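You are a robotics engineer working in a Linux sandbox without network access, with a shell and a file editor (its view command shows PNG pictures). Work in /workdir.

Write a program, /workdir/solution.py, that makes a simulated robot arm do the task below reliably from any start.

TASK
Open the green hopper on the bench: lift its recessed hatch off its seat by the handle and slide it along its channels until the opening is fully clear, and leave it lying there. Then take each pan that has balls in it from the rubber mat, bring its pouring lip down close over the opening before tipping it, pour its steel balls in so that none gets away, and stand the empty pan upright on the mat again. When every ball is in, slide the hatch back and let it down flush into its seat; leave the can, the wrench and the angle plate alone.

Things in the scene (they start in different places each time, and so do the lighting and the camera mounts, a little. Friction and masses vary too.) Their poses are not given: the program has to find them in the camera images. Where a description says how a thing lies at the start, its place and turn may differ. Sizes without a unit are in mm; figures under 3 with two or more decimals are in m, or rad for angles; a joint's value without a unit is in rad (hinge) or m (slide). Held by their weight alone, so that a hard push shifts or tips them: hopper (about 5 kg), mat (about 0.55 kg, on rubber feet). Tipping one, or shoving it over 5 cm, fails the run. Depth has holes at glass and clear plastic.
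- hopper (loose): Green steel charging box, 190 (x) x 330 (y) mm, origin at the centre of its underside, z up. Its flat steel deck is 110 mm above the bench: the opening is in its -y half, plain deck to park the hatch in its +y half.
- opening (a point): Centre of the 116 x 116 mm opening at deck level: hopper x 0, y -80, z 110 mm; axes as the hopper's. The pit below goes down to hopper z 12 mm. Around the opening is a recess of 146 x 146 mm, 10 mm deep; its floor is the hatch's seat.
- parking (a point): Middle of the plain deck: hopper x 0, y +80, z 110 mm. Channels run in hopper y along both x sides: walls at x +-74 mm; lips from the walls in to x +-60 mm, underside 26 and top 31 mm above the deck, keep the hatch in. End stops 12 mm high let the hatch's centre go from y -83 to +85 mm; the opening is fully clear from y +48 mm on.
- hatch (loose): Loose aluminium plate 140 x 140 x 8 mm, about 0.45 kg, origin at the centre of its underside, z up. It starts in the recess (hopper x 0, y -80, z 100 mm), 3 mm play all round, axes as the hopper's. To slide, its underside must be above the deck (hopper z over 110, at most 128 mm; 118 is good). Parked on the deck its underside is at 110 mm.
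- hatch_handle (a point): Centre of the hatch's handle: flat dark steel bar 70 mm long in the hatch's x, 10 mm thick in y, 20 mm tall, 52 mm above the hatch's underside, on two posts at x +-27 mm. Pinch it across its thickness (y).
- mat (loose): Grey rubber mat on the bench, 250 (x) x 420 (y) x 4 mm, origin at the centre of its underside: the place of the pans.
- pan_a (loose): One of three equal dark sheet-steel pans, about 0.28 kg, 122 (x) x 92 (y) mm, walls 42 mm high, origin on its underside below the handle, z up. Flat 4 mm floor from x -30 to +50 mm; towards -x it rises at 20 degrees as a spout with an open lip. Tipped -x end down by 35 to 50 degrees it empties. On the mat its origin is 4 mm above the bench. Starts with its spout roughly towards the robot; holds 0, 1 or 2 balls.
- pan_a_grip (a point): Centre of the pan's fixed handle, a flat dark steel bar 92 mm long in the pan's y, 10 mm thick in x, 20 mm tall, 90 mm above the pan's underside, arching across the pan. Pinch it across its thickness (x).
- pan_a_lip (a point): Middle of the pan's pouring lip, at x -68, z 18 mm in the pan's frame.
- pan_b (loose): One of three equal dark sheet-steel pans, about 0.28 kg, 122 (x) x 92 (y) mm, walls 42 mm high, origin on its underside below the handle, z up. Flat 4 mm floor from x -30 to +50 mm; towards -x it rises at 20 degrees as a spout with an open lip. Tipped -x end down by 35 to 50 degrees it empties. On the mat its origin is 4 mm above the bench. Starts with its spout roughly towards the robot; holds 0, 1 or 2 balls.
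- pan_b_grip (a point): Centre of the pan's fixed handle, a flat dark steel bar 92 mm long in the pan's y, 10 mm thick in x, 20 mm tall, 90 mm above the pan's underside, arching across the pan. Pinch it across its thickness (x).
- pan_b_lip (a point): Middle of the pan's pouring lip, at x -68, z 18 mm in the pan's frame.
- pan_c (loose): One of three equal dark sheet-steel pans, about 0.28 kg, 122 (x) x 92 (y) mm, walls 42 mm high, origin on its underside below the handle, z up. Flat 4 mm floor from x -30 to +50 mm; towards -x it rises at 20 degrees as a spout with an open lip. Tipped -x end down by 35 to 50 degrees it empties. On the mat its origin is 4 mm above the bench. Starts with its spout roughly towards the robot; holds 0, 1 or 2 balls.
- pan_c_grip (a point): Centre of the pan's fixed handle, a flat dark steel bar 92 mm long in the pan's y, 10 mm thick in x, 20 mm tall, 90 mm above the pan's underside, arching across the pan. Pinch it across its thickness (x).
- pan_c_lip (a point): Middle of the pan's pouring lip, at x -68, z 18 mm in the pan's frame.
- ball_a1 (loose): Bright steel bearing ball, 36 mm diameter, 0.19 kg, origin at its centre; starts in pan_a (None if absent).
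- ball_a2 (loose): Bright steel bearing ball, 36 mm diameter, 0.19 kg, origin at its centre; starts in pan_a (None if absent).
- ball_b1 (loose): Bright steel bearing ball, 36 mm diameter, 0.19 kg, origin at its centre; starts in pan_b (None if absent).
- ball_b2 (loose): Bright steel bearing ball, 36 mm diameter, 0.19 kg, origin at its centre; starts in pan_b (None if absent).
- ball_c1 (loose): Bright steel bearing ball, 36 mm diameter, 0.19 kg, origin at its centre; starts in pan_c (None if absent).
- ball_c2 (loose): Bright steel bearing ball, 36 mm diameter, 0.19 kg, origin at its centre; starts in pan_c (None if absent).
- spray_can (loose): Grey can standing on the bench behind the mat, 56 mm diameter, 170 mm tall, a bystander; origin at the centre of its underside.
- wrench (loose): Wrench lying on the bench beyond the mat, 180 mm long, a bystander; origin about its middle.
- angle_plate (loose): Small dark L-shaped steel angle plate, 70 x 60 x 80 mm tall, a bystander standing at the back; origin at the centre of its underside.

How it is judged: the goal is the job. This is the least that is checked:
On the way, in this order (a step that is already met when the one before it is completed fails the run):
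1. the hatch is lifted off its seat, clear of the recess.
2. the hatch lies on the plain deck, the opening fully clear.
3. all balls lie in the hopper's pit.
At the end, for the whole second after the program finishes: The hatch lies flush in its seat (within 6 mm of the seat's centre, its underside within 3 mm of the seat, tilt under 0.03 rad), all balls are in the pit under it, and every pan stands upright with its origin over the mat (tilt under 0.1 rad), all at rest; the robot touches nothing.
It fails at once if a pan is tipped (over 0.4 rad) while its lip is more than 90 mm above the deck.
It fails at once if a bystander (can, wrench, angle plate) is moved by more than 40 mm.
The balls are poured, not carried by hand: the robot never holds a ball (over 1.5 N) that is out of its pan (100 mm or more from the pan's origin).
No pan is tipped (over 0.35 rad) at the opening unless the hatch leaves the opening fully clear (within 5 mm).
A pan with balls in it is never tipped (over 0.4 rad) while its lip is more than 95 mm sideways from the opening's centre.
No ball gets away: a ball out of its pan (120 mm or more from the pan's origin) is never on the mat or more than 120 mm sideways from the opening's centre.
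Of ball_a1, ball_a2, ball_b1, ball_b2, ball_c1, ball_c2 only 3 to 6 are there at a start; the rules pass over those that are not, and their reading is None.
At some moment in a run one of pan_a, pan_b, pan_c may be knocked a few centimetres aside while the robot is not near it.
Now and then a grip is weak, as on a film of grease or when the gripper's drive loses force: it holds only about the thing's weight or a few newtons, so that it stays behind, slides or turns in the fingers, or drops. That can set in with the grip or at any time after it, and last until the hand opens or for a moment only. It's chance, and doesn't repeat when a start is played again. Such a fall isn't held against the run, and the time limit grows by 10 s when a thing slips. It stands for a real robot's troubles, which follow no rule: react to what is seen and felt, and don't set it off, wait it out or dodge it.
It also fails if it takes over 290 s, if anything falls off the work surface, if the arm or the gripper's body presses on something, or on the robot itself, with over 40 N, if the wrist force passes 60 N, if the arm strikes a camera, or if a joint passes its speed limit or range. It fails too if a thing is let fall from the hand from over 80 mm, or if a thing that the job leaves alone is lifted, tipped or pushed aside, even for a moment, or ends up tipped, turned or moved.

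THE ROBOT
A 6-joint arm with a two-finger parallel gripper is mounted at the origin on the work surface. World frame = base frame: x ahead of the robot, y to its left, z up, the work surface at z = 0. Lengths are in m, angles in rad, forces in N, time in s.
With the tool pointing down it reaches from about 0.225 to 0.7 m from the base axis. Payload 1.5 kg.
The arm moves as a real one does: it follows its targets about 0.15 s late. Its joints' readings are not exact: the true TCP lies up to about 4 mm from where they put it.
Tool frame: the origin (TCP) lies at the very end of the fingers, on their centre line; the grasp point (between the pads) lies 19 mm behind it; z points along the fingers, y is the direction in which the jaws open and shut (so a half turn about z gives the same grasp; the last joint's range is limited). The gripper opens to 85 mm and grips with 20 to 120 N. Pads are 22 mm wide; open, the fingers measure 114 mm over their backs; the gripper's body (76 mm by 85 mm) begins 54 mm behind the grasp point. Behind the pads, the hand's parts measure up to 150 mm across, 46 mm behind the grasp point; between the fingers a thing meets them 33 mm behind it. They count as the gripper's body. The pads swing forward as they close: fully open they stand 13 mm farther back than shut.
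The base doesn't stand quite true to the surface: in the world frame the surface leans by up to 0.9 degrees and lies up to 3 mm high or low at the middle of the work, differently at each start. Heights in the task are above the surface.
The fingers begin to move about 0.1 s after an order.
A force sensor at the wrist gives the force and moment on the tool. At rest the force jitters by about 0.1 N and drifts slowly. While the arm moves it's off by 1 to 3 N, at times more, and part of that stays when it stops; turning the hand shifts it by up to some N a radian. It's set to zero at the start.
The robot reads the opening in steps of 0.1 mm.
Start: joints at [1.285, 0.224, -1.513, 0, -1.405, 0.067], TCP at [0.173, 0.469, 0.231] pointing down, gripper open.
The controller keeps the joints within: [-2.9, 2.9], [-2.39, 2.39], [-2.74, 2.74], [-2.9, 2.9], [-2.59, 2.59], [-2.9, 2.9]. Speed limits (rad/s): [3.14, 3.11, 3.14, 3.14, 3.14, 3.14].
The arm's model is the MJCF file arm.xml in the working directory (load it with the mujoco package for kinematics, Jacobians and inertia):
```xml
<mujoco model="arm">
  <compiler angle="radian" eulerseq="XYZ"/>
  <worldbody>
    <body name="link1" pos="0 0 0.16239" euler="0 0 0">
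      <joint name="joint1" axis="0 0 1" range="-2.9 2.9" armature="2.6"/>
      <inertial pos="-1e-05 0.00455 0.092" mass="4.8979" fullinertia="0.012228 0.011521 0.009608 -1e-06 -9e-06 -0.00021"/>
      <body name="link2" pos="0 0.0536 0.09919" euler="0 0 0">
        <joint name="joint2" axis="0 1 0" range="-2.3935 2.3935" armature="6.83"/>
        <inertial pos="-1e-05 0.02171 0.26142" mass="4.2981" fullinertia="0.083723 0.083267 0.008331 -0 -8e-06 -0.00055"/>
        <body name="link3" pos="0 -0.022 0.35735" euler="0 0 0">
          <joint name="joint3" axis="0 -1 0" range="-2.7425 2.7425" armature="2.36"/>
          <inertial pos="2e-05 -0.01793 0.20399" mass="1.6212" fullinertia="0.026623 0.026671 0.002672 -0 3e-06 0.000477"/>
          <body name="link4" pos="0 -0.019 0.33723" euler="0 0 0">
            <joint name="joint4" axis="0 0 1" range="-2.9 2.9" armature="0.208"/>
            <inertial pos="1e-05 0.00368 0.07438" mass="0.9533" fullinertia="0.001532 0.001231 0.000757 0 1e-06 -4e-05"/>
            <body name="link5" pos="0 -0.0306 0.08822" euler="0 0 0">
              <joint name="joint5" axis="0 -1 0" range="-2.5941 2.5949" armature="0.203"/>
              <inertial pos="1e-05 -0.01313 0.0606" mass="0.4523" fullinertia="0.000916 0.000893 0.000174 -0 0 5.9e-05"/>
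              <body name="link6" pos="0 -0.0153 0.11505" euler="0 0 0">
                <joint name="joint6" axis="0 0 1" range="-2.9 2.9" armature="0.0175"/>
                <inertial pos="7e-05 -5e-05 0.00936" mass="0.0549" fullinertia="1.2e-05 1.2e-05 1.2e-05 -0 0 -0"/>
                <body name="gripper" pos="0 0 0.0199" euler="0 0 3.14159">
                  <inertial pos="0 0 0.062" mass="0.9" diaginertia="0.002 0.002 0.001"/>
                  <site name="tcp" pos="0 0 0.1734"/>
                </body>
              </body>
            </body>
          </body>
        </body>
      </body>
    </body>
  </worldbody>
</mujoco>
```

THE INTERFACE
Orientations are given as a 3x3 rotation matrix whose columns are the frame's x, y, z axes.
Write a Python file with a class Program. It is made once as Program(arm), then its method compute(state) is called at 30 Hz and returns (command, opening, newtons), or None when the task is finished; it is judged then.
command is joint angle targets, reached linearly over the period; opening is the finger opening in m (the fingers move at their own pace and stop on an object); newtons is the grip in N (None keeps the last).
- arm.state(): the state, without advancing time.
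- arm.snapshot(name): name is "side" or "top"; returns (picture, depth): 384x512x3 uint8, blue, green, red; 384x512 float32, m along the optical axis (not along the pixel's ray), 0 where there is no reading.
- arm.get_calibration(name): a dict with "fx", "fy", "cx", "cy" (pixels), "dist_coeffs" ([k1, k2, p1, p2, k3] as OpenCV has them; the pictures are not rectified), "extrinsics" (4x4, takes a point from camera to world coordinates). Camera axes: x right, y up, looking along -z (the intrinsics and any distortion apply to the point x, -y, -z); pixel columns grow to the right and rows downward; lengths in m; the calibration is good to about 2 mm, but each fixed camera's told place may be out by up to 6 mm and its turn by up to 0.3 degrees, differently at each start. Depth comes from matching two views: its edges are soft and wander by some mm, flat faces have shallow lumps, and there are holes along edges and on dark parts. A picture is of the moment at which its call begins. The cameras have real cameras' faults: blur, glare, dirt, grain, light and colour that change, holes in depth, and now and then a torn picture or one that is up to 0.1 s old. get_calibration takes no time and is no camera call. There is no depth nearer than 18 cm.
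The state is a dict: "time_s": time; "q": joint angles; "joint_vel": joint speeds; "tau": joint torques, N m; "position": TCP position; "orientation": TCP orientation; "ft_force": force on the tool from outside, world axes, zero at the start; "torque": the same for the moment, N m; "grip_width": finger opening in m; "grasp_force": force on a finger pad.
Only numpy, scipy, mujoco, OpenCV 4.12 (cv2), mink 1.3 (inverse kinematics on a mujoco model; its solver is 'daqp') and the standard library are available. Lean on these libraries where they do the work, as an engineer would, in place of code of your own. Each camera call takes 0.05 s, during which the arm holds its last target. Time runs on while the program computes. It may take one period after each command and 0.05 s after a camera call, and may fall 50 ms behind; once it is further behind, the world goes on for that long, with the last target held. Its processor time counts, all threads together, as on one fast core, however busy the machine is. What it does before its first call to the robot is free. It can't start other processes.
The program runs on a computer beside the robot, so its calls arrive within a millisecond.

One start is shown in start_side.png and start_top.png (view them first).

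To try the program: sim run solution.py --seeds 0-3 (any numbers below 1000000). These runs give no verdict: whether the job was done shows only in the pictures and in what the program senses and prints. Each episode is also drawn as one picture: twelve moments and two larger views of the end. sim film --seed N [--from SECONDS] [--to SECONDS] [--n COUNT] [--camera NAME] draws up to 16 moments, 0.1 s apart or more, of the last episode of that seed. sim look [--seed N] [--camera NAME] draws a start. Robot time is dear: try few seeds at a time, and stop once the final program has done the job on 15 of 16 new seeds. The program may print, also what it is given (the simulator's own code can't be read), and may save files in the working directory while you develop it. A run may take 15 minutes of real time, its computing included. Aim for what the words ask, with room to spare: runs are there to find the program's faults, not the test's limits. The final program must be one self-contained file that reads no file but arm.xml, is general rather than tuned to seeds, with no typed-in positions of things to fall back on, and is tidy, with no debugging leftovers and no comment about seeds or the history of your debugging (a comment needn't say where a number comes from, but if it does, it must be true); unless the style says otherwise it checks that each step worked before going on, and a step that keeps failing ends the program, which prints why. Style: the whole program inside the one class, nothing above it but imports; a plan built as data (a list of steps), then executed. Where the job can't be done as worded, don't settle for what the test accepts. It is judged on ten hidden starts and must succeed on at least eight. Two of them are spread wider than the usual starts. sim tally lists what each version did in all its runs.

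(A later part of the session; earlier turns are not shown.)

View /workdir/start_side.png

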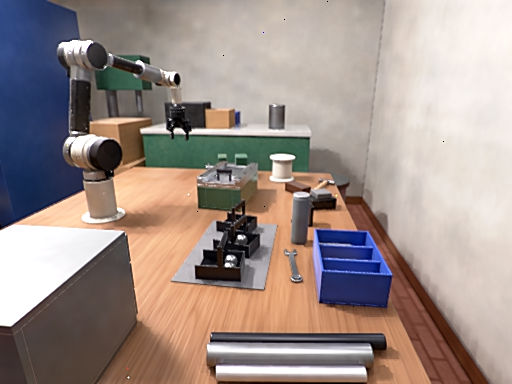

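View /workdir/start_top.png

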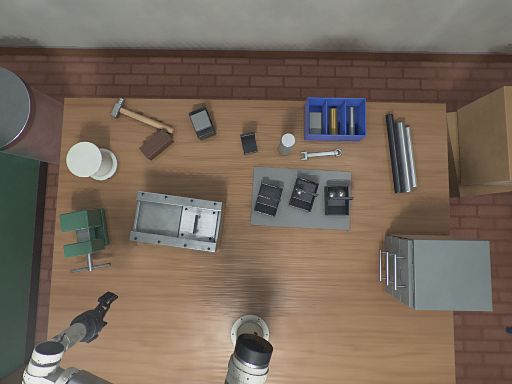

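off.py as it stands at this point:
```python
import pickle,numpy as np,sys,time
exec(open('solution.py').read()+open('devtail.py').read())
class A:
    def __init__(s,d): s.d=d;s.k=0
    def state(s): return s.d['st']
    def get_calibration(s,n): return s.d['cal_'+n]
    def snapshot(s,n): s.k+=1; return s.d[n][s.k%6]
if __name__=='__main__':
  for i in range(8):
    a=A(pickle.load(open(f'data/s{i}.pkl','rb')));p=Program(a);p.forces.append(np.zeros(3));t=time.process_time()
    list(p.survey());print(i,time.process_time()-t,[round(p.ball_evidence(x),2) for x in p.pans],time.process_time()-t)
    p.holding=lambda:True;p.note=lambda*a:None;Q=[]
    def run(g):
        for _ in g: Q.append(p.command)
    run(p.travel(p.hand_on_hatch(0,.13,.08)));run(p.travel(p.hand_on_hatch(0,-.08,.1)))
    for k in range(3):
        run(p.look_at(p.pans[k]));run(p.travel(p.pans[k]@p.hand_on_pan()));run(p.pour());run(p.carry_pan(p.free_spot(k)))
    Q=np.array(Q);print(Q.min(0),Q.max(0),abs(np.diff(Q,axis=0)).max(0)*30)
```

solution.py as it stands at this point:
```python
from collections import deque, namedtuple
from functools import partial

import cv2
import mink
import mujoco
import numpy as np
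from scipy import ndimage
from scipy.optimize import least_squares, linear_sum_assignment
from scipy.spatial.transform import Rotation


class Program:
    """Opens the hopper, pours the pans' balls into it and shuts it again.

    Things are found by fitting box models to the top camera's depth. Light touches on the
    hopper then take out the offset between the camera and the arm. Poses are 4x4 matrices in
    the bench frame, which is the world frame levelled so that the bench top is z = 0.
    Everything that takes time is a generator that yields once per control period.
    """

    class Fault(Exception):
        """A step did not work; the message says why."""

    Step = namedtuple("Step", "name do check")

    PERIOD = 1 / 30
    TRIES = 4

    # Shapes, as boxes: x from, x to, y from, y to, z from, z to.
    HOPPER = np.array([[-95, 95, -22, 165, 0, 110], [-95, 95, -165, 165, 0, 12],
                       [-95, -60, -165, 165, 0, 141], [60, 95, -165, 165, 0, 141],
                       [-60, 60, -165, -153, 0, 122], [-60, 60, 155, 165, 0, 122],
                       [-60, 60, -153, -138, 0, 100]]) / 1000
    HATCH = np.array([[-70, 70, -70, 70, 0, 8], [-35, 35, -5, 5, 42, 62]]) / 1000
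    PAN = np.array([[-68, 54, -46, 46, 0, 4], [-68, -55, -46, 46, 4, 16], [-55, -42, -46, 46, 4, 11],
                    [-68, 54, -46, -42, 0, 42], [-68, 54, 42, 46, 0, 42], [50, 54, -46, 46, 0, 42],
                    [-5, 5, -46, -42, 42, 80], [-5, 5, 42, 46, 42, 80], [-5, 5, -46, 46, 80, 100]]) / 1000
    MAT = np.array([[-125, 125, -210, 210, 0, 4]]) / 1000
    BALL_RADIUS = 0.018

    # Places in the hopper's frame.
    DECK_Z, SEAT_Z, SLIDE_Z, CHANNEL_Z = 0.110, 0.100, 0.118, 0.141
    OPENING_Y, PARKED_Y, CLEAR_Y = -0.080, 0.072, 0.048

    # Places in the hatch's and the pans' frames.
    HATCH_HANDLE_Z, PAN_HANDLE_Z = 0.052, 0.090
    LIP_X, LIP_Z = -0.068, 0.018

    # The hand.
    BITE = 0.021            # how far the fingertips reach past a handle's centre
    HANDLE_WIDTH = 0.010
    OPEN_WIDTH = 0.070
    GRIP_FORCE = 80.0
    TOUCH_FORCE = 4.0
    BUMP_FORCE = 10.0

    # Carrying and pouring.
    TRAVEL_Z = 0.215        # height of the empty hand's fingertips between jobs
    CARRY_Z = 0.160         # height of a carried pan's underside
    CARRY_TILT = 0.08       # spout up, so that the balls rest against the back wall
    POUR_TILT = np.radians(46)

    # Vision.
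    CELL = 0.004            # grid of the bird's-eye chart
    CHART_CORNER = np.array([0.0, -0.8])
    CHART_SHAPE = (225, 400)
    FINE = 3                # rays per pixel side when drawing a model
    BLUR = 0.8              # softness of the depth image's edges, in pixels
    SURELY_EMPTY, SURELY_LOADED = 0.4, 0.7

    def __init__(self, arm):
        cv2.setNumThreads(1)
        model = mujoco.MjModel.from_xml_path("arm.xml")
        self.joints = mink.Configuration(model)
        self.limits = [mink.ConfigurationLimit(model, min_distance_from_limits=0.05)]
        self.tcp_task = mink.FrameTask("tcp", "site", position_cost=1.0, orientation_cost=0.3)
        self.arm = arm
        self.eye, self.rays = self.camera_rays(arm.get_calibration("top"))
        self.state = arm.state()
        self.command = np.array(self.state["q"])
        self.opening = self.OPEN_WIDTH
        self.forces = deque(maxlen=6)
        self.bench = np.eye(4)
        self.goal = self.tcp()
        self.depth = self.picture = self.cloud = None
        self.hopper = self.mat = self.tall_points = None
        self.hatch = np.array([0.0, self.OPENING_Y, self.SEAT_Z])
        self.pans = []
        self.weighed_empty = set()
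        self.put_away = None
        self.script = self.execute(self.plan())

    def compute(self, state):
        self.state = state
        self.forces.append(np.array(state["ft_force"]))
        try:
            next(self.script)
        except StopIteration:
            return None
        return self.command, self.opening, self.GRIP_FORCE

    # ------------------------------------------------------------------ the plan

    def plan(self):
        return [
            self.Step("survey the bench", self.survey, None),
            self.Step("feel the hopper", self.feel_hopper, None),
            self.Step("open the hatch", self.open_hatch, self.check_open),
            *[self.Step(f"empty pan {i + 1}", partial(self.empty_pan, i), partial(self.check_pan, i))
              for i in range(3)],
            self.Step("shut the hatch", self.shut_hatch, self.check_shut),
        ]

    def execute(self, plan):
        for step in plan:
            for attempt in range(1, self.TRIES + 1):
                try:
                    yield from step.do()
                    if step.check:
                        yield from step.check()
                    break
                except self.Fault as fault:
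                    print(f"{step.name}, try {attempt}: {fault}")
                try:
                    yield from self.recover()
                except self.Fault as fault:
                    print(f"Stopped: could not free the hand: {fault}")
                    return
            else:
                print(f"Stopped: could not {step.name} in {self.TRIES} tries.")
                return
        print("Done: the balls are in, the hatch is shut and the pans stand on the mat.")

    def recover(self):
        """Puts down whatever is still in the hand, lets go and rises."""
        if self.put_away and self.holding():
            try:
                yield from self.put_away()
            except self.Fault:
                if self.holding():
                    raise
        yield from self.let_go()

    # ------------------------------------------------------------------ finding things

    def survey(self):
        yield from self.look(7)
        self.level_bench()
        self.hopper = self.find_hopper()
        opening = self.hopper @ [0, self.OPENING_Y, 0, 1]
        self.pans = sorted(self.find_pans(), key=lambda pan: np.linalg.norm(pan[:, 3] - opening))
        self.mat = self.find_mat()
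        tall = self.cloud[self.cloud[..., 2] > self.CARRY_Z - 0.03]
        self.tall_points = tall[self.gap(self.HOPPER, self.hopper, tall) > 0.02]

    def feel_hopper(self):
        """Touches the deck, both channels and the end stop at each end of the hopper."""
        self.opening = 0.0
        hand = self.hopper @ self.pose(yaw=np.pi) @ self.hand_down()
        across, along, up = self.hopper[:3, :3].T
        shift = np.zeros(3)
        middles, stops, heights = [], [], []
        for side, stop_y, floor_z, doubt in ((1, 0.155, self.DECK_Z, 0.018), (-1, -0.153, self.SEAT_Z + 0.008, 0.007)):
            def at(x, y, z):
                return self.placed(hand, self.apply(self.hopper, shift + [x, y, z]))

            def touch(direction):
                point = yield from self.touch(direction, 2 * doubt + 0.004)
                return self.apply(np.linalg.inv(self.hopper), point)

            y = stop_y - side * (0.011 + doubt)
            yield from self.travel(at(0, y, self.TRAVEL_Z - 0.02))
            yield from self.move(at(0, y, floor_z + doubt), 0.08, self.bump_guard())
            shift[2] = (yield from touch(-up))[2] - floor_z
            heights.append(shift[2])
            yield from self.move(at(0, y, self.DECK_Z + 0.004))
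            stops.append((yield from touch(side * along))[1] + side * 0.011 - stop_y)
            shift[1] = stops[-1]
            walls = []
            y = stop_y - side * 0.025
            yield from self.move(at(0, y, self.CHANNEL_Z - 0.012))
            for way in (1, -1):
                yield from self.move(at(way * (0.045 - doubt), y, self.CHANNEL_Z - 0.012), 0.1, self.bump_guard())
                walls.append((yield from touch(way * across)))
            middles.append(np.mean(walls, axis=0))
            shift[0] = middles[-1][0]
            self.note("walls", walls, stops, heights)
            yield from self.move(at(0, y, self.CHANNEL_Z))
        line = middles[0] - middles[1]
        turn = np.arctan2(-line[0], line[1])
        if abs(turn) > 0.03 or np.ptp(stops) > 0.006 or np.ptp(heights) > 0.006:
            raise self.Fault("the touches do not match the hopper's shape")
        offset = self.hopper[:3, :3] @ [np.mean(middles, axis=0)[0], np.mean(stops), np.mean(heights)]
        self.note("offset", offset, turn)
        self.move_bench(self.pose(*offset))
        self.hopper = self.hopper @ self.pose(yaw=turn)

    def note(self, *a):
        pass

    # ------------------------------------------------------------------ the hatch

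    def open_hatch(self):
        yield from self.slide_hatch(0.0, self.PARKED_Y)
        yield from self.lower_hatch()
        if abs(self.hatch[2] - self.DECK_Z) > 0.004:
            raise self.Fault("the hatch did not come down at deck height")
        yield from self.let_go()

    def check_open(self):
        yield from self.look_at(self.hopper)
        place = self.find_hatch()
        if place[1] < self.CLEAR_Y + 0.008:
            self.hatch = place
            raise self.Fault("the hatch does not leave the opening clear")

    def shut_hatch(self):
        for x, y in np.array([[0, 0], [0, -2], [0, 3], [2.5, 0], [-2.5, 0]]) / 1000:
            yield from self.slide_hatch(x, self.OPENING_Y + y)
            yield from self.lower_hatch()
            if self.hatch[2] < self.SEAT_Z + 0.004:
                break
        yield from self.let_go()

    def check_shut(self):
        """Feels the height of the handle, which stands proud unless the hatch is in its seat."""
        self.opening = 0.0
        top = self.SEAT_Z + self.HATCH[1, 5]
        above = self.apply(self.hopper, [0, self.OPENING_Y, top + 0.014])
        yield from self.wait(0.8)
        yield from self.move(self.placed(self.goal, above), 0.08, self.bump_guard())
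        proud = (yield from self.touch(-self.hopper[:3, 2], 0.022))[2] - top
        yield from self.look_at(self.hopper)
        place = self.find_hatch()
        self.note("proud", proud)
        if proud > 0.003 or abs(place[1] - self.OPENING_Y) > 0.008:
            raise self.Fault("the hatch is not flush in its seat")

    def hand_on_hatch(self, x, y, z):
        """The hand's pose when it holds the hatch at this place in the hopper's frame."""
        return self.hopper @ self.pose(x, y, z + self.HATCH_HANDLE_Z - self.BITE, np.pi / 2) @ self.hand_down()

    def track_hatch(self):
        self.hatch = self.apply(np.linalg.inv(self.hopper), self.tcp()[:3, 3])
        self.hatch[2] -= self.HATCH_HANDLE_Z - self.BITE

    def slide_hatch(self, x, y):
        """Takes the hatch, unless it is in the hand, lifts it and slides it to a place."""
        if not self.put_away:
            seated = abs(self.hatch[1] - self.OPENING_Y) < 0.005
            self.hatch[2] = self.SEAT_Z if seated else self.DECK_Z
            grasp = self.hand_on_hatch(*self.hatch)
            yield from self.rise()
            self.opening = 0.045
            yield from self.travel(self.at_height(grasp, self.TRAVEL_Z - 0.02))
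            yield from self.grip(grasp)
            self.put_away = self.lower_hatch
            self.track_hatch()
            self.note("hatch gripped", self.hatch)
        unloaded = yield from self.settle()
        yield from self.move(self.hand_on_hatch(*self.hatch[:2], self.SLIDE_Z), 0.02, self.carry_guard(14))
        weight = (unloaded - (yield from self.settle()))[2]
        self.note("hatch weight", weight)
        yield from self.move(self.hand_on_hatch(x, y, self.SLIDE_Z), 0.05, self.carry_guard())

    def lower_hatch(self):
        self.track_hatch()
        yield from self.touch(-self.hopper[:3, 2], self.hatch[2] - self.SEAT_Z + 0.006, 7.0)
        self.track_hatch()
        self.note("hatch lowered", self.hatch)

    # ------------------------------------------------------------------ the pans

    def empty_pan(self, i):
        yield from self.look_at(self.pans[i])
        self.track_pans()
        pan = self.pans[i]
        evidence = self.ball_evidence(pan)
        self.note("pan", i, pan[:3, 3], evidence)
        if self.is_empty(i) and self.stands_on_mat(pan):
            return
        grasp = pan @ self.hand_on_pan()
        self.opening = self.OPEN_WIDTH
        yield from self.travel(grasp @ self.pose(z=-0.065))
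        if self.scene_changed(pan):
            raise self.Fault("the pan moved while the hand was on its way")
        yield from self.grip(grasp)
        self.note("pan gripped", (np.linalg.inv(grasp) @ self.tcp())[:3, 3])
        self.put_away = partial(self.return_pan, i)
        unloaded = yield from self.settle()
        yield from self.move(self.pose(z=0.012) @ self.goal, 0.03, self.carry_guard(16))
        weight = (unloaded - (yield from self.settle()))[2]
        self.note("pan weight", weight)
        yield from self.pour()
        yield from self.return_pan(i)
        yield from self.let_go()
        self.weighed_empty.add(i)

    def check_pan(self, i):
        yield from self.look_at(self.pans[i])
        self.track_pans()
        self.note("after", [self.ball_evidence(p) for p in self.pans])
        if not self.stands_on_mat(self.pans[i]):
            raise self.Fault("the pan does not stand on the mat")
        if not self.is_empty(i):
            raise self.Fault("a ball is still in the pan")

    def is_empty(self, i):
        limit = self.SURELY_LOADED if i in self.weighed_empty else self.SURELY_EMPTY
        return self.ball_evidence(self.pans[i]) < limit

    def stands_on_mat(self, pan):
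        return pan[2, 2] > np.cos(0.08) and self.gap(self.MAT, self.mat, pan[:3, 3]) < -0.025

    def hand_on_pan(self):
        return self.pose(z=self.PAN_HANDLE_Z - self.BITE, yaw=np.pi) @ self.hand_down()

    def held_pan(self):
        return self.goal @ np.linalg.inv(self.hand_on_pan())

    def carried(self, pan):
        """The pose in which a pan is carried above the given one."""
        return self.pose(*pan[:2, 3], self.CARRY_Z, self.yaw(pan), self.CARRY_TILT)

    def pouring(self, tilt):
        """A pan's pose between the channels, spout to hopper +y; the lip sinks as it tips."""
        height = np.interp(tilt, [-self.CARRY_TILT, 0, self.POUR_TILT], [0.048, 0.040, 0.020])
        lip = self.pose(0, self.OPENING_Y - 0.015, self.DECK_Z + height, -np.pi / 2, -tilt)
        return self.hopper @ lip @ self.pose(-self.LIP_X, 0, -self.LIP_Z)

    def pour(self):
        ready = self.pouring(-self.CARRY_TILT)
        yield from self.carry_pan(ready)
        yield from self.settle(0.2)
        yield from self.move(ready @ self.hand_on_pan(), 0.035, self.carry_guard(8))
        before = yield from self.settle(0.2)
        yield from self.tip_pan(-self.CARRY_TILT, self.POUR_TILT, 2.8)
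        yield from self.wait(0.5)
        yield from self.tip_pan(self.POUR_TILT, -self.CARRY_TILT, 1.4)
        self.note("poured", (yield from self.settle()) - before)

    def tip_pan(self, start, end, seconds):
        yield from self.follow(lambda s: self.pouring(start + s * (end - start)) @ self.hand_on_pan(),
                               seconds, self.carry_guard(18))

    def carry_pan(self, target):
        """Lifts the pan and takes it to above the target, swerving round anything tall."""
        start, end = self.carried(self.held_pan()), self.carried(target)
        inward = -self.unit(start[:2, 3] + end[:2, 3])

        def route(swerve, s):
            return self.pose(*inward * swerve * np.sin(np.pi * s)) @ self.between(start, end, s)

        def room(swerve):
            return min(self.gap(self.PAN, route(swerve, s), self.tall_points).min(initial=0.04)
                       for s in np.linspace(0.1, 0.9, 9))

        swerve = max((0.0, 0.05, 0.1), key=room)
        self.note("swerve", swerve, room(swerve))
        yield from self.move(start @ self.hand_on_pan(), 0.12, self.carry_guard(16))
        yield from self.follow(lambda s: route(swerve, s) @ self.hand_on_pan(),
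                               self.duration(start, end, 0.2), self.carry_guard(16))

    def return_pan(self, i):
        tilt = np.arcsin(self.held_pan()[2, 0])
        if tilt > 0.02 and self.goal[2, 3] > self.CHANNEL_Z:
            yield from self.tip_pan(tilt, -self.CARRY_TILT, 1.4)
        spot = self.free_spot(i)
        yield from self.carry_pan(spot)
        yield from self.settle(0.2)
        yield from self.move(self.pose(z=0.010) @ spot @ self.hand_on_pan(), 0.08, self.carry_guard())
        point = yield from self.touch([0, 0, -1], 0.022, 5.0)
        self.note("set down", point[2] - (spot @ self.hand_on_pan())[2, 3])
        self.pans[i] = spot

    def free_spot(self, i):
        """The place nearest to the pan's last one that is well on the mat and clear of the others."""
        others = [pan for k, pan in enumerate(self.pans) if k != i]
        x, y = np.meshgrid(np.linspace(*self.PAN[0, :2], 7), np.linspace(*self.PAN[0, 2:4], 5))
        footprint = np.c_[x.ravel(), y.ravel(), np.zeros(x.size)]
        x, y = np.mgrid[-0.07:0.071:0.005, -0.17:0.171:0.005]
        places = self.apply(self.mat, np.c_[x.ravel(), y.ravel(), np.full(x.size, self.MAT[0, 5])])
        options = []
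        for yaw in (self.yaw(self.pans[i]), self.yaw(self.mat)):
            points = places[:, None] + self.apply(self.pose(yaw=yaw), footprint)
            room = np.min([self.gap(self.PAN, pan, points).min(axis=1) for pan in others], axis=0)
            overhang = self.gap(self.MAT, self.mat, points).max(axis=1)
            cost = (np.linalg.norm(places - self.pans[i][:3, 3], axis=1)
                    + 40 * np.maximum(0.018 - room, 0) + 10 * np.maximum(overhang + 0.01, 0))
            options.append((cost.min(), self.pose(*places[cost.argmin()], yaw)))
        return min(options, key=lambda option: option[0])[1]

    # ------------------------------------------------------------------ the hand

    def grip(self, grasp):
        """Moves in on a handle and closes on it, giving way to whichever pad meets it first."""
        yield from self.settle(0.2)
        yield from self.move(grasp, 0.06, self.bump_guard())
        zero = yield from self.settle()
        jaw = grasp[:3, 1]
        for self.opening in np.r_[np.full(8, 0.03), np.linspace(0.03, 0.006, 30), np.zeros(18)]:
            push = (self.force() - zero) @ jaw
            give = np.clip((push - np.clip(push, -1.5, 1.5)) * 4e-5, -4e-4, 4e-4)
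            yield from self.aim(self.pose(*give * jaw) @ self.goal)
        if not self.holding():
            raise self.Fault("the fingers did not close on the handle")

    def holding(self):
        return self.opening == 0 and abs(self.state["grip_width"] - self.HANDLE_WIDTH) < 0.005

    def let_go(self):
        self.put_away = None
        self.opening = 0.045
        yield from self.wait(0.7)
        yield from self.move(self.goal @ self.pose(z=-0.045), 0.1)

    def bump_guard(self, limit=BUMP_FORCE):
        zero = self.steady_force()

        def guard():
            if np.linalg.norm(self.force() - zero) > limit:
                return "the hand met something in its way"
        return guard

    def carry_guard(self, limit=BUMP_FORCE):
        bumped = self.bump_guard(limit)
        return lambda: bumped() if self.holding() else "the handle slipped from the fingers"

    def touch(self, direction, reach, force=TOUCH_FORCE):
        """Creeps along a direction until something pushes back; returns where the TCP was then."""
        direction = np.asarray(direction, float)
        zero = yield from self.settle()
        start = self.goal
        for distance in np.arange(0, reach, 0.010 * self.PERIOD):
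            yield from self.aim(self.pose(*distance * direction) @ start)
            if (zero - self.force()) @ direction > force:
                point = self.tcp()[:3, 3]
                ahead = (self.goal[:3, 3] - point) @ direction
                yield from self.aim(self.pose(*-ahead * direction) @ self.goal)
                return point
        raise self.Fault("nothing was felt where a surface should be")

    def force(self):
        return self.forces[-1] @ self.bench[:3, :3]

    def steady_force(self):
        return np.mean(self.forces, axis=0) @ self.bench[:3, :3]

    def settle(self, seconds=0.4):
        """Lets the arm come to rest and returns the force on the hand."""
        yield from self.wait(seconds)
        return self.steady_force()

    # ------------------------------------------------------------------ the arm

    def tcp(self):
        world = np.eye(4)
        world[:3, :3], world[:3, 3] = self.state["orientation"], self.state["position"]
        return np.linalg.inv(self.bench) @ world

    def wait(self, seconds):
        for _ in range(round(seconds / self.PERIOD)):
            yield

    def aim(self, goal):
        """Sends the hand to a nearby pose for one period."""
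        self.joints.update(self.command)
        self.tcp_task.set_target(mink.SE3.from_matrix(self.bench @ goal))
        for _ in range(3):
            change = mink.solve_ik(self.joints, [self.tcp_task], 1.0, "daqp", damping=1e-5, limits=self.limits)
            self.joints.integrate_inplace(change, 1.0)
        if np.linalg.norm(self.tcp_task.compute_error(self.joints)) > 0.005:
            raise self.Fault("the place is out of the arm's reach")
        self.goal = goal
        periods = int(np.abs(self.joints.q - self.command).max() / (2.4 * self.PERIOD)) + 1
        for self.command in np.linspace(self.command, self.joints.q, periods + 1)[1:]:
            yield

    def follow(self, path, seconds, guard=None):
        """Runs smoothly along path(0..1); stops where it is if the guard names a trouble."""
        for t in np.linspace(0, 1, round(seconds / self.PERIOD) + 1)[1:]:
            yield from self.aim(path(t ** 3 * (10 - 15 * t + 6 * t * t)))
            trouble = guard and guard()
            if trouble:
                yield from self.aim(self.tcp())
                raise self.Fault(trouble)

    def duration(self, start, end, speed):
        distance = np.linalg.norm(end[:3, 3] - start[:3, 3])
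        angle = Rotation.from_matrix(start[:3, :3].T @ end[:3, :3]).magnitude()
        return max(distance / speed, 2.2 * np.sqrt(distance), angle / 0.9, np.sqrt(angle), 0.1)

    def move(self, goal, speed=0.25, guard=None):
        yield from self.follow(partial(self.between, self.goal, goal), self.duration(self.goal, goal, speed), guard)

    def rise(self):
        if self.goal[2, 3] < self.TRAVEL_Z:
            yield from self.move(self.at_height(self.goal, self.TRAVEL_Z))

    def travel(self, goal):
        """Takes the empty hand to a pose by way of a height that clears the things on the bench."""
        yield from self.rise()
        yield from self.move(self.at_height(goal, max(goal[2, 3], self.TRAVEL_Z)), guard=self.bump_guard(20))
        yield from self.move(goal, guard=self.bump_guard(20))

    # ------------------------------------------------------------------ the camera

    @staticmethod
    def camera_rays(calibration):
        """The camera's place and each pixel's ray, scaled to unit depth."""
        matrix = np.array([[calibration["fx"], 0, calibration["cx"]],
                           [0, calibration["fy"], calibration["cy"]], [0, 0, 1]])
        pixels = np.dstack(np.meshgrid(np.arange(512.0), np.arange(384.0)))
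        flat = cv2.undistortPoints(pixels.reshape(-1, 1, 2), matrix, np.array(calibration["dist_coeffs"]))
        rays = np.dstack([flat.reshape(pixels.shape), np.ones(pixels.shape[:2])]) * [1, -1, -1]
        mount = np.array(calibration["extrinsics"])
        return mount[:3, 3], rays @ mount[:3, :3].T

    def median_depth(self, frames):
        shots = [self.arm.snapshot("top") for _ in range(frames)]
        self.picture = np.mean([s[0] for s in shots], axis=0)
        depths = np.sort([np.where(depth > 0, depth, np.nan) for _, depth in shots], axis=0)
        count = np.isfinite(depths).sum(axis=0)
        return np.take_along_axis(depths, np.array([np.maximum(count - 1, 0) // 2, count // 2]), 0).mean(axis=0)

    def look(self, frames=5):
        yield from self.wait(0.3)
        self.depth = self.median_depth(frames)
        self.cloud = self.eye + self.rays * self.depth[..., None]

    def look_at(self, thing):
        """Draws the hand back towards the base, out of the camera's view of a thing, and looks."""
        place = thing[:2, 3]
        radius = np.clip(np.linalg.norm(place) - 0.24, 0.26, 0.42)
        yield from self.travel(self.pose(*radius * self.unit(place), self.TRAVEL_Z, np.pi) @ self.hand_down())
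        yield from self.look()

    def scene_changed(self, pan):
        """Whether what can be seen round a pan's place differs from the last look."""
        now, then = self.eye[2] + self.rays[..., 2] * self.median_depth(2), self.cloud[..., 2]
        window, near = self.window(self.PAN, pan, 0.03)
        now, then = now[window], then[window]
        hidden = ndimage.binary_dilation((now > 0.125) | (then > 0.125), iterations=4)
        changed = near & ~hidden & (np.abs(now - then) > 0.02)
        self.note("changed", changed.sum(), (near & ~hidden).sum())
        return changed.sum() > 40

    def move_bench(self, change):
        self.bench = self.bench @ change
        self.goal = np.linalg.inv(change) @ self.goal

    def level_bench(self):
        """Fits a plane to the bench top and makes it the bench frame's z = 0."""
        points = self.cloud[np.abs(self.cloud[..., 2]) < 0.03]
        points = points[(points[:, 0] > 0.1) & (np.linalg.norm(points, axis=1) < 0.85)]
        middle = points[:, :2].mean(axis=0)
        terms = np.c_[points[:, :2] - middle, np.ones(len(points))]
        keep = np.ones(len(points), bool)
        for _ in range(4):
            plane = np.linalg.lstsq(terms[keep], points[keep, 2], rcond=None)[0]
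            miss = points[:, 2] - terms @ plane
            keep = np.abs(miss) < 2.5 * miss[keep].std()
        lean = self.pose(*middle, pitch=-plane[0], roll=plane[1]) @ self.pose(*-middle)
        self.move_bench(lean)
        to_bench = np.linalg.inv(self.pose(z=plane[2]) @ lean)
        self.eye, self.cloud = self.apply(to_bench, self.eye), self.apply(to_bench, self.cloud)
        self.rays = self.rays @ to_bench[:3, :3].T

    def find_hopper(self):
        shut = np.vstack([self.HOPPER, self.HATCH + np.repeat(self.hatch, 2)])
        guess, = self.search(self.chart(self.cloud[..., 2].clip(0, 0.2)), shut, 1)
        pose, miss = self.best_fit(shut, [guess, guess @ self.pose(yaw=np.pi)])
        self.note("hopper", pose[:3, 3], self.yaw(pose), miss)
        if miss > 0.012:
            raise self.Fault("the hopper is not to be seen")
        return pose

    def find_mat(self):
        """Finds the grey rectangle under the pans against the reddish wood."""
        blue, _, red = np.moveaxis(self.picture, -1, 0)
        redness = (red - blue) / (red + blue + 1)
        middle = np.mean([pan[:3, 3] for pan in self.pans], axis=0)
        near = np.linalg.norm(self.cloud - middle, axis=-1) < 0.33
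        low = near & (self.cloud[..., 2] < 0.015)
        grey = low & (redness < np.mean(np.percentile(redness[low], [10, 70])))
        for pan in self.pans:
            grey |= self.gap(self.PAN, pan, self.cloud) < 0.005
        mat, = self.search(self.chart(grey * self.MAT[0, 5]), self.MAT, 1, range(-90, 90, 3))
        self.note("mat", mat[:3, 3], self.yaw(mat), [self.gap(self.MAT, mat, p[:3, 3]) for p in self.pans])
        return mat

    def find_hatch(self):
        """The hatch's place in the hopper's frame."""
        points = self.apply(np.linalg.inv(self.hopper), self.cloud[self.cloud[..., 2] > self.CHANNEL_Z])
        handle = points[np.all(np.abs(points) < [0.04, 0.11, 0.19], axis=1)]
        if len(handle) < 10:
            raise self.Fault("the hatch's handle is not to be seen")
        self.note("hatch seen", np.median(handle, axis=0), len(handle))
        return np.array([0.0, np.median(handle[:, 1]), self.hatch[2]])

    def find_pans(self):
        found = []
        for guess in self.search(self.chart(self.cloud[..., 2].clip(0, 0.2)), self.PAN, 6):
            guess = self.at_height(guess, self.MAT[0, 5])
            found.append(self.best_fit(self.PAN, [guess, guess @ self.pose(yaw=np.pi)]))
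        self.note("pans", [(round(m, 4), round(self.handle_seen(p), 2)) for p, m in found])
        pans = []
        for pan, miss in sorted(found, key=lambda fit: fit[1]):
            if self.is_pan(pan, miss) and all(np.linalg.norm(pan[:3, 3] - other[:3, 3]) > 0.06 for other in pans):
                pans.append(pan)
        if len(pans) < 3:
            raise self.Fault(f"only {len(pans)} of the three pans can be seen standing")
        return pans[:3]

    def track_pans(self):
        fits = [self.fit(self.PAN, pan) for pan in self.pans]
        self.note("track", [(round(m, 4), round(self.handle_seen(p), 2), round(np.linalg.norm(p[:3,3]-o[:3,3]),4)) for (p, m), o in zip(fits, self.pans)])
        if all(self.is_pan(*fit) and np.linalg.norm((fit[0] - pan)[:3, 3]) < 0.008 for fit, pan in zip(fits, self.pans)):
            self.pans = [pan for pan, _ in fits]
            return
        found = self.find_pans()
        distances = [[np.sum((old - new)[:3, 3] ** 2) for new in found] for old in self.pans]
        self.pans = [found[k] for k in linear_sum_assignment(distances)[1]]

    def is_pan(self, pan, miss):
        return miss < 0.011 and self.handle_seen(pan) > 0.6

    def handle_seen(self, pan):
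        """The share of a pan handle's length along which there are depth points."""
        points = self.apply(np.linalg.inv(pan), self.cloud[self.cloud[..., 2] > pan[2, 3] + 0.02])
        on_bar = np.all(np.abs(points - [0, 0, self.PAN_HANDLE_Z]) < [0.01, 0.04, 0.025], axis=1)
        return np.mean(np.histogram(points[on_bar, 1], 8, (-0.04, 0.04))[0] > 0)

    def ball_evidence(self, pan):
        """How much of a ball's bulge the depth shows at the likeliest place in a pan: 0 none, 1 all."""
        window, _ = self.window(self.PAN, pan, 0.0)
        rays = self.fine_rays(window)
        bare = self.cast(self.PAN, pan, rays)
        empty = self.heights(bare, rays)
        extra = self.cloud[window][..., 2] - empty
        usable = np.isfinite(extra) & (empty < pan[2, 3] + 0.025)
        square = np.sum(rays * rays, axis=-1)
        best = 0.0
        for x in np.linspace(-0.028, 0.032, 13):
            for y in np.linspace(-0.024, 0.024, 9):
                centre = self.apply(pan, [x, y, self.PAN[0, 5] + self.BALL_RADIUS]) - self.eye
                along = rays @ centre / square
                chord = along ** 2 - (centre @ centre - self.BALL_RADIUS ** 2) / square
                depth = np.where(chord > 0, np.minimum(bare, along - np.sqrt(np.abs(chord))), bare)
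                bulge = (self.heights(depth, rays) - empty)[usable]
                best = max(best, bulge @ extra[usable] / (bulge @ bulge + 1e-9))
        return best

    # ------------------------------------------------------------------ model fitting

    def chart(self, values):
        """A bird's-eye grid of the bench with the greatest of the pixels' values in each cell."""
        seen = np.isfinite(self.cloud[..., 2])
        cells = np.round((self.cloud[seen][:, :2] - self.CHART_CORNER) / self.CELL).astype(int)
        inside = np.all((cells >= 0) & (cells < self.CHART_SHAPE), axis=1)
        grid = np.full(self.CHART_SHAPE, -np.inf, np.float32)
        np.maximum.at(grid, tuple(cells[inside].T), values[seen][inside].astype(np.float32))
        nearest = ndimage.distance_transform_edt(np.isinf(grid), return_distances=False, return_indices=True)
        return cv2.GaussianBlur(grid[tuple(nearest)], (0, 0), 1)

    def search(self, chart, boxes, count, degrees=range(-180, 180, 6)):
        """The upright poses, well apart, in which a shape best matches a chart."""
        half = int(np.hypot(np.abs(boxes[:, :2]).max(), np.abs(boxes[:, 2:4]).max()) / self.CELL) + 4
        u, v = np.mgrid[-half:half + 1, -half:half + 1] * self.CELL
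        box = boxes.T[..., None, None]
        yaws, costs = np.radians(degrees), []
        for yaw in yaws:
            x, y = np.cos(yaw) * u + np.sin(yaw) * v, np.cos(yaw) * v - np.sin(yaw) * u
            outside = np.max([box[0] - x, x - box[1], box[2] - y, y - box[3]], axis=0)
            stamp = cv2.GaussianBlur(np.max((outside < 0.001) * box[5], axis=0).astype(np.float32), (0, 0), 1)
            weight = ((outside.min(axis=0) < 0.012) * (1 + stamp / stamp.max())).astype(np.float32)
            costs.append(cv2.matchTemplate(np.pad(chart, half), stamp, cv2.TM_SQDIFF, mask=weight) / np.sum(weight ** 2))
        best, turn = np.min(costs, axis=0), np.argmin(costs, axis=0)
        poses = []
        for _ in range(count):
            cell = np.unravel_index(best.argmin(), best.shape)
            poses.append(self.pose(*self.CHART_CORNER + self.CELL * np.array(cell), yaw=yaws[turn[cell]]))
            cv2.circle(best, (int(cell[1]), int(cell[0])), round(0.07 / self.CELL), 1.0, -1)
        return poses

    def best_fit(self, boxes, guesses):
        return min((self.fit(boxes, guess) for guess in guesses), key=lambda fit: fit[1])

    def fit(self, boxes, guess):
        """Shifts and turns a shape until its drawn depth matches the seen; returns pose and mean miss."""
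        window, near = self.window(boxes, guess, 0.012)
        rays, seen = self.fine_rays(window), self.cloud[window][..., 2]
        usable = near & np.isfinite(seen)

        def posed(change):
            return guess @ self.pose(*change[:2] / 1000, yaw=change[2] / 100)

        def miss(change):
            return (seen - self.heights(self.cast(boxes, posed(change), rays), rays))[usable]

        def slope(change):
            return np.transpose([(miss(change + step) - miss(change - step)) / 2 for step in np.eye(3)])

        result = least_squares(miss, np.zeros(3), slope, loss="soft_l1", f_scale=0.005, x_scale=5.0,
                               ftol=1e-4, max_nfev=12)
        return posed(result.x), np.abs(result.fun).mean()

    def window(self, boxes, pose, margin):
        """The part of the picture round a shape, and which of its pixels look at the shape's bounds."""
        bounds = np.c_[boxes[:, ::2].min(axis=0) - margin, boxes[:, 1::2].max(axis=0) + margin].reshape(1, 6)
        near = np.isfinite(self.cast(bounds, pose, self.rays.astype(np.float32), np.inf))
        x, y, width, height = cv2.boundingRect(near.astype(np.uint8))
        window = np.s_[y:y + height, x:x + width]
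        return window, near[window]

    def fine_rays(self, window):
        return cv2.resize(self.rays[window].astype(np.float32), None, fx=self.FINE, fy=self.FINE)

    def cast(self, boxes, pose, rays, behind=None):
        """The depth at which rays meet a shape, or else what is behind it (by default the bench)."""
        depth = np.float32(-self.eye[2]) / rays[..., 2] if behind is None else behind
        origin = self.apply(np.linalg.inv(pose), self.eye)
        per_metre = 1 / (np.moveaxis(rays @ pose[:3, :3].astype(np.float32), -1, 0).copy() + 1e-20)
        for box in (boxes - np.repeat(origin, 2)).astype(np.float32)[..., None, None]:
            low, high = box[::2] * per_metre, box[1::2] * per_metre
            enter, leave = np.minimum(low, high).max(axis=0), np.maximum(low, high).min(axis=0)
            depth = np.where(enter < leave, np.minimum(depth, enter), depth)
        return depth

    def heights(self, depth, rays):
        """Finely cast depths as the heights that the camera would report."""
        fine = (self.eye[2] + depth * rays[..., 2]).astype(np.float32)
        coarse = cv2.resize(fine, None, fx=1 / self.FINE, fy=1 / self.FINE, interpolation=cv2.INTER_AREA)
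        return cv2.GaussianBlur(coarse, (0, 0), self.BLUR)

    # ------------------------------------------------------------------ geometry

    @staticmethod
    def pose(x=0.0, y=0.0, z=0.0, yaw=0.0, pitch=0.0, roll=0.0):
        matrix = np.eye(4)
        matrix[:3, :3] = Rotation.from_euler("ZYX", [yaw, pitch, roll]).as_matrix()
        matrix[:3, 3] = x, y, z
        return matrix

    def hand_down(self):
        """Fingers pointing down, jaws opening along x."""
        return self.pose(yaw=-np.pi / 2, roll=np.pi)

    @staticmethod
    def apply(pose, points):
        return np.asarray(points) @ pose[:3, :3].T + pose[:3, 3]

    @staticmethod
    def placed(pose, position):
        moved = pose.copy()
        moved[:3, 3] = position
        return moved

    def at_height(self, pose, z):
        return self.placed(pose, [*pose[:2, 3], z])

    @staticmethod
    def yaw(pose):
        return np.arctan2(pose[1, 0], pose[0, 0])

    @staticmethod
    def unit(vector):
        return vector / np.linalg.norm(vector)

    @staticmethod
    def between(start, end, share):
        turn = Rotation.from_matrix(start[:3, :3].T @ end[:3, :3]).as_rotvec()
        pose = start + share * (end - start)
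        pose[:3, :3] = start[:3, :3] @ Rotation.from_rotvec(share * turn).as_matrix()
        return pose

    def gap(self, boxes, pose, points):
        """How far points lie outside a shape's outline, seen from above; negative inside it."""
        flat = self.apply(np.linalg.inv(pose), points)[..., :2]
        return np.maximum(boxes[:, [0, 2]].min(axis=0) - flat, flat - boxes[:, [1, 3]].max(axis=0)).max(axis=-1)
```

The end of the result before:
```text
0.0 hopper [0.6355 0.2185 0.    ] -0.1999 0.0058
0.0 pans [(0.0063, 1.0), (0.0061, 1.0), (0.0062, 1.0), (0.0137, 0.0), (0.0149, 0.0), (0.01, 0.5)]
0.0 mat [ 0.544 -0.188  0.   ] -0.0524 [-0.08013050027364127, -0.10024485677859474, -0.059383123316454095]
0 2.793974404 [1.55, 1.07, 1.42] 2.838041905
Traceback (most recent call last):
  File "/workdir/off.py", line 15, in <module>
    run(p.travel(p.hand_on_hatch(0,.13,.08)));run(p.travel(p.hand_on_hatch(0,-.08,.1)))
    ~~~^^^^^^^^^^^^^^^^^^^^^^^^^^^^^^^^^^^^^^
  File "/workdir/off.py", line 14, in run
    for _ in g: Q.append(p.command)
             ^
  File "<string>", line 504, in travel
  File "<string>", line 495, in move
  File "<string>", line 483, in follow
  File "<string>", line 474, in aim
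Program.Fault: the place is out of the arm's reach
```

```bash
cd /workdir; cat > ed.py <<'E'
import re
def sub(a,b,f='solution.py'):
    s=open(f).read(); assert s.count(a)==1,(s.count(a),a); open(f,'w').write(s.replace(a,b))
def meth(name,new,f='solution.py'):
    s=open(f).read()
    m=re.search(r'(    @staticmethod\n)?    def %s\(.*?(?=\n\n    (def |@|# --)|\n*\Z)'%name,s,re.S); assert m,name
    new=new.strip('\n')
    open(f,'w').write(s[:m.start()]+new+s[m.end()+(0 if new else 2):])
E
cat > e1.py <<'E'
from ed import *
meth('feel_hopper','''
    def feel_hopper(self):
        """Touches the deck, the end stop by the opening and both channels at two places."""
        hand = self.hopper @ self.pose(yaw=np.pi) @ self.hand_down()
        shift = np.zeros(3)     # where the hopper is felt, less where it was seen, in its own axes

        def at(x, y, z):
            return self.placed(hand, self.apply(self.hopper, shift + [x, y, z]))

        def feel(place, axis, way, doubt):
            """How far from the expected place the fingers meet a face, along an axis."""
            direction = way * np.eye(3)[axis]
            yield from self.move(at(*place - doubt * direction), 0.1, self.bump_guard())
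            point = yield from self.touch(self.hopper[:3, :3] @ direction, 2 * doubt + 0.005)
            yield from self.move(self.pose(*self.hopper[:3, :3] @ direction * -0.004) @ self.goal)
            yield from self.wait(0.3)
            return self.apply(np.linalg.inv(self.hopper), point)[axis] - place[axis]

        def feel_middle(y, doubt):
            z = self.CHANNEL_Z - 0.012
            yield from self.move(at(0, y, z), 0.1, self.bump_guard())
            left = yield from feel(np.array([0.060 - self.FINGER_DEPTH, y, z]), 0, 1, doubt)
            right = yield from feel(np.array([self.FINGER_DEPTH - 0.060, y, z]), 0, -1, doubt)
            self.note("walls", left, right)
            return (left + right) / 2

        far, near = 0.050, -0.123
        self.opening = 0.0
        yield from self.travel(at(0, far, self.TRAVEL_Z))
        shift[2] = yield from feel(np.array([0, far, self.DECK_Z]), 2, -1, 0.014)
        shift[0] = yield from feel_middle(far, 0.018)
        yield from self.travel(at(0, near, self.TRAVEL_Z))
        yield from self.move(at(0, near, self.DECK_Z + 0.004), 0.08, self.bump_guard())
        shift[1] = yield from feel(np.array([0, self.STOP_Y + self.PAD_WIDTH / 2, self.DECK_Z + 0.004]), 1, -1, 0.018)
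        turn = ((yield from feel_middle(near, 0.008)) - shift[0]) / (far - near)
        shift[0] += turn * far
        self.note("offset", shift, turn)
        if abs(turn) > 0.035:
            raise self.Fault("the touches do not match the hopper as it was seen")
        self.move_bench(self.pose(*self.hopper[:3, :3] @ shift))
        self.hopper = self.hopper @ self.pose(yaw=turn)
''')
sub("OPENING_Y, PARKED_Y, CLEAR_Y = -0.080, 0.072, 0.048","STOP_Y, OPENING_Y, CLEAR_Y, PARKED_Y = -0.153, -0.080, 0.048, 0.070")
sub("    OPEN_WIDTH = 0.070\n","    OPEN_WIDTH = 0.070\n    PAD_WIDTH = 0.022\n    FINGER_DEPTH = 0.0145   # from a pad's face to the finger's back\n")
sub("TRAVEL_Z = 0.215","TRAVEL_Z = 0.200")
sub("self.at_height(grasp, self.TRAVEL_Z - 0.02)","self.at_height(grasp, self.TRAVEL_Z)")
sub("p.hand_on_hatch(0,.13,.08)","p.hand_on_hatch(0,.07,.11)","off.py")
E
python e1.py; OMP_NUM_THREADS=1 python off.py && cat solution.py devtail.py > dev.py && sim run dev.py --seeds 0
```

```text
0.0 hopper [0.6355 0.2185 0.    ] -0.1999 0.0058
0.0 pans [(0.0063, 1.0), (0.0061, 1.0), (0.0062, 1.0), (0.0137, 0.0), (0.0149, 0.0), (0.01, 0.5)]
0.0 mat [ 0.544 -0.188  0.   ] -0.0524 [-0.08013050027364127, -0.10024485677859474, -0.059383123316454095]
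0 2.8147563829999998 [1.55, 1.07, 1.42] 2.861085867
[-0.5014 -0.4171 -2.1773 -0.6376 -1.9769 -2.0491] [ 1.2846  1.0438 -0.5863  0.0895 -1.0597  0.6581] [0.8219 1.2066 1.554  0.9422 0.8303 2.1403]
0.0 hopper [0.6201 0.1929 0.    ] 0.1845 0.0051
0.0 pans [(0.0067, 1.0), (0.0077, 1.0), (0.0061, 1.0), (0.0192, 0.5), (0.0119, 0.12), (0.0132, 0.0)]
0.0 mat [ 0.492 -0.268  0.   ] 0.0 [-0.07648047451823126, -0.09395819068744282, -0.0717689750226316]
1 2.7782945459999997 [1.28, 1.44, 1.24] 2.827119602
[-0.6506 -0.3609 -2.1363 -0.7451 -1.6393 -2.5584] [ 1.2846  0.8057 -0.8373  0.0839 -1.0842  0.4008] [0.8666 1.1919 1.4531 1.1465 0.6512 2.0191]
0.0 hopper [0.6633 0.1549 0.    ] -0.1558 0.0056
0.0 pans [(0.0059, 1.0), (0.0061, 1.0), (0.0055, 1.0), (0.0128, 0.12), (0.0141, 0.0), (0.0126, 0.0)]
0.0 mat [ 0.532 -0.328  0.   ] -0.0524 [-0.07356045346337414, -0.0895555993006445, -0.06990445182608548]
2 2.771296008 [1.11, 1.0, 1.28] 2.8191785940000003
[-0.6954 -0.2818 -2.0852 -0.6847 -1.8678 -2.4086] [ 1.2846  1.0073 -0.3968  0.0905 -1.099   0.519 ] [0.846  1.2662 1.7988 1.0363 0.7079 2.0988]
0.0 hopper [0.467  0.3003 0.    ] 0.0329 0.0053
0.0 pans [(0.0062, 1.0), (0.0065, 1.0), (0.0062, 1.0), (0.0111, 0.62), (0.0212, 0.88), (0.0123, 0.0)]
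0.0 mat [ 0.548 -0.188  0.   ] 0.0 [-0.06305242522124752, -0.10473849677166536, -0.06831747494314164]
3 2.584920983 [1.12, 1.16, 1.36] 2.6312489270000015
[-0.5041 -0.4762 -2.22   -0.579  -1.787  -2.414 ] [ 1.2845  0.6915 -0.9073  0.0792 -1.0338  0.7959] [0.7921 1.2258 1.4438 0.917  0.7378 2.2083]
0.0 hopper [0.5912 0.281  0.    ] -0.1712 0.0055
0.0 pans [(0.0053, 1.0), (0.0043, 1.0), (0.005, 1.0), (0.0106, 0.62), (0.0124, 0.0), (0.0123, 0.0)]
0.0 mat [ 0.572 -0.256  0.   ] 0.0 [-0.06257403231352285, -0.09136871249290857, -0.07380610759669451]
4 2.6765159899999986 [0.97, 1.13, 1.19] 2.7204472399999986
[-0.5562 -0.142  -1.9659 -0.6014 -2.0175 -2.0896] [ 1.2846  1.0262 -0.4069  0.0784 -1.1677  0.7434] [0.7866 1.2646 1.8717 0.8682 0.9204 2.1802]
0.0 hopper [0.4959 0.2971 0.    ] -0.0886 0.0039
0.0 pans [(0.0051, 1.0), (0.0065, 1.0), (0.007, 1.0), (0.0114, 0.38), (0.012, 0.0), (0.0113, 0.0)]
0.0 mat [ 0.476 -0.2    0.   ] -0.0524 [-0.07445152662966634, -0.11454996785543126, -0.0760605470863481]
5 2.676893807999999 [1.07, 1.22, 1.17] 2.726977615999999
[-0.5755 -0.4652 -2.2076 -0.539  -1.8694 -2.1137] [ 1.2845  0.7158 -1.1086  0.0939 -1.0366  0.8036] [0.8063 1.2152 1.2934 0.8606 0.8211 2.2871]
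0.0 hopper [0.6501 0.1975 0.    ] -0.0499 0.0052
0.0 pans [(0.0053, 1.0), (0.0043, 1.0), (0.0077, 0.62), (0.0121, 0.5), (0.02, 0.62), (0.013, 0.0)]
0.0 mat [ 0.584 -0.292  0.   ] 0.0524 [-0.07788937875230231, -0.0824051626286223, -0.07713147345995439]
6 2.575423283000003 [0.29, 1.0, 1.08] 2.620660774000001
[-0.6124 -0.1307 -1.956  -0.7032 -1.8522 -2.3916] [ 1.2846  1.018  -0.3734  0.078  -1.1725  0.4848] [0.8198 1.2854 1.8138 1.0486 0.6545 2.1738]
0.0 hopper [0.5827 0.1625 0.    ] -0.1099 0.0046
0.0 pans [(0.0053, 1.0), (0.0072, 1.0), (0.0058, 1.0), (0.0126, 0.0), (0.0131, 0.0), (0.0128, 0.0)]
0.0 mat [ 0.512 -0.248  0.   ] 0.0 [-0.07651177771103676, -0.0909362013953039, -0.0691516476724672]
7 2.7941673639999998 [1.11, 1.18, 1.38] 2.8440686920000005
[-0.6368 -0.4833 -2.2234 -0.6519 -1.7339 -2.2646] [ 1.2845  0.7173 -0.9548  0.092  -1.0345  0.6309] [0.8964 1.2308 1.4456 1.0318 0.6701 2.1316]
seed 0: ran (104.02 s, 2.95 s of it while the program computed)
  peaks (forces smoothed over 0.04 s; joint_speed as a share of its limit): {'wrist_N': 14.17, 'joint_speed': 0.53}
  printed:
    0.3 hopper [0.6358 0.2184 0.    ] -0.1968 0.0057
    0.3 pans [(0.0065, 1.0), (0.0063, 1.0), (0.0063, 1.0), (0.0124, 0.0), (0.0123, 0.0), (0.0148, 0.0)]
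    0.3 mat [ 0.544 -0.188  0.   ] -0.0524 [-0.08067074166036692, -0.10031358995677153, -0.05946967712215437]
    15.8 walls -0.0041 -0.0064
    27.8 walls -0.0046 -0.0068
    27.8 offset [-0.0054 -0.007   0.0014] -0.0026
    33.9 hatch gripped [-0.     -0.0797  0.0999]
    35.6 hatch weight 7.1196
    40.1 hatch lowered [0.0002 0.0702 0.1096]
    43.9 hatch seen [-0.0002  0.0687  0.1566] 74
    45.6 track [(0.0063, 1.0, 0.0004), (0.0065, 1.0, 0.0002), (0.0063, 1.0, 0.0006)]
    45.6 pan 0 [ 0.5122 -0.0564  0.004 ] 1.4821
    47.5 changed 0 535
    51.2 pan gripped [ 0.     -0.0002  0.0003]
    empty pan 1, try 1: the hand met something in its way
    51.9 swerve 0.0 0.04
    57.4 set down -0.0003
    60.7 track [(0.0069, 1.0, 0.0027), (0.0061, 1.0, 0.0006), (0.0063, 1.0, 0.0001)]
    60.7 pan 0 [ 0.5081 -0.0565  0.004 ] 1.0799
    62.6 changed 0 533
    66.3 pan gripped [ 0.     -0.0003  0.0004]
    empty pan 1, try 2: the hand met something in its way
    67.0 swerve 0.0 0.04
    72.1 set down -0.0003
    75.4 track [(0.007, 1.0, 0.0023), (0.0063, 1.0, 0.0007), (0.0065, 1.0, 0.0)]
    75.4 pan 0 [ 0.5081 -0.0556  0.004 ] 1.5222
    77.3 changed 0 536
    81.0 pan gripped [ 0.     -0.0004  0.0004]
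    empty pan 1, try 3: the hand met something in its way
    81.7 swerve 0.0 0.04
    86.8 set down -0.0003
    90.1 track [(0.0073, 1.0, 0.0027), (0.0062, 1.0, 0.0001), (0.0061, 1.0, 0.0)]
    90.1 pan 0 [ 0.5085 -0.0566  0.004 ] 1.3322
    92.0 changed 0 529
    95.7 pan gripped [ 0.     -0.0003  0.0004]
    empty pan 1, try 4: the hand met something in its way
    96.4 swerve 0.0 0.04
    101.5 set down -0.0003
    Stopped: could not empty pan 1 in 4 tries.
    id 770855
seed 0 drawn, picture: /workdir/pics/film_9_0.png
1 run
```

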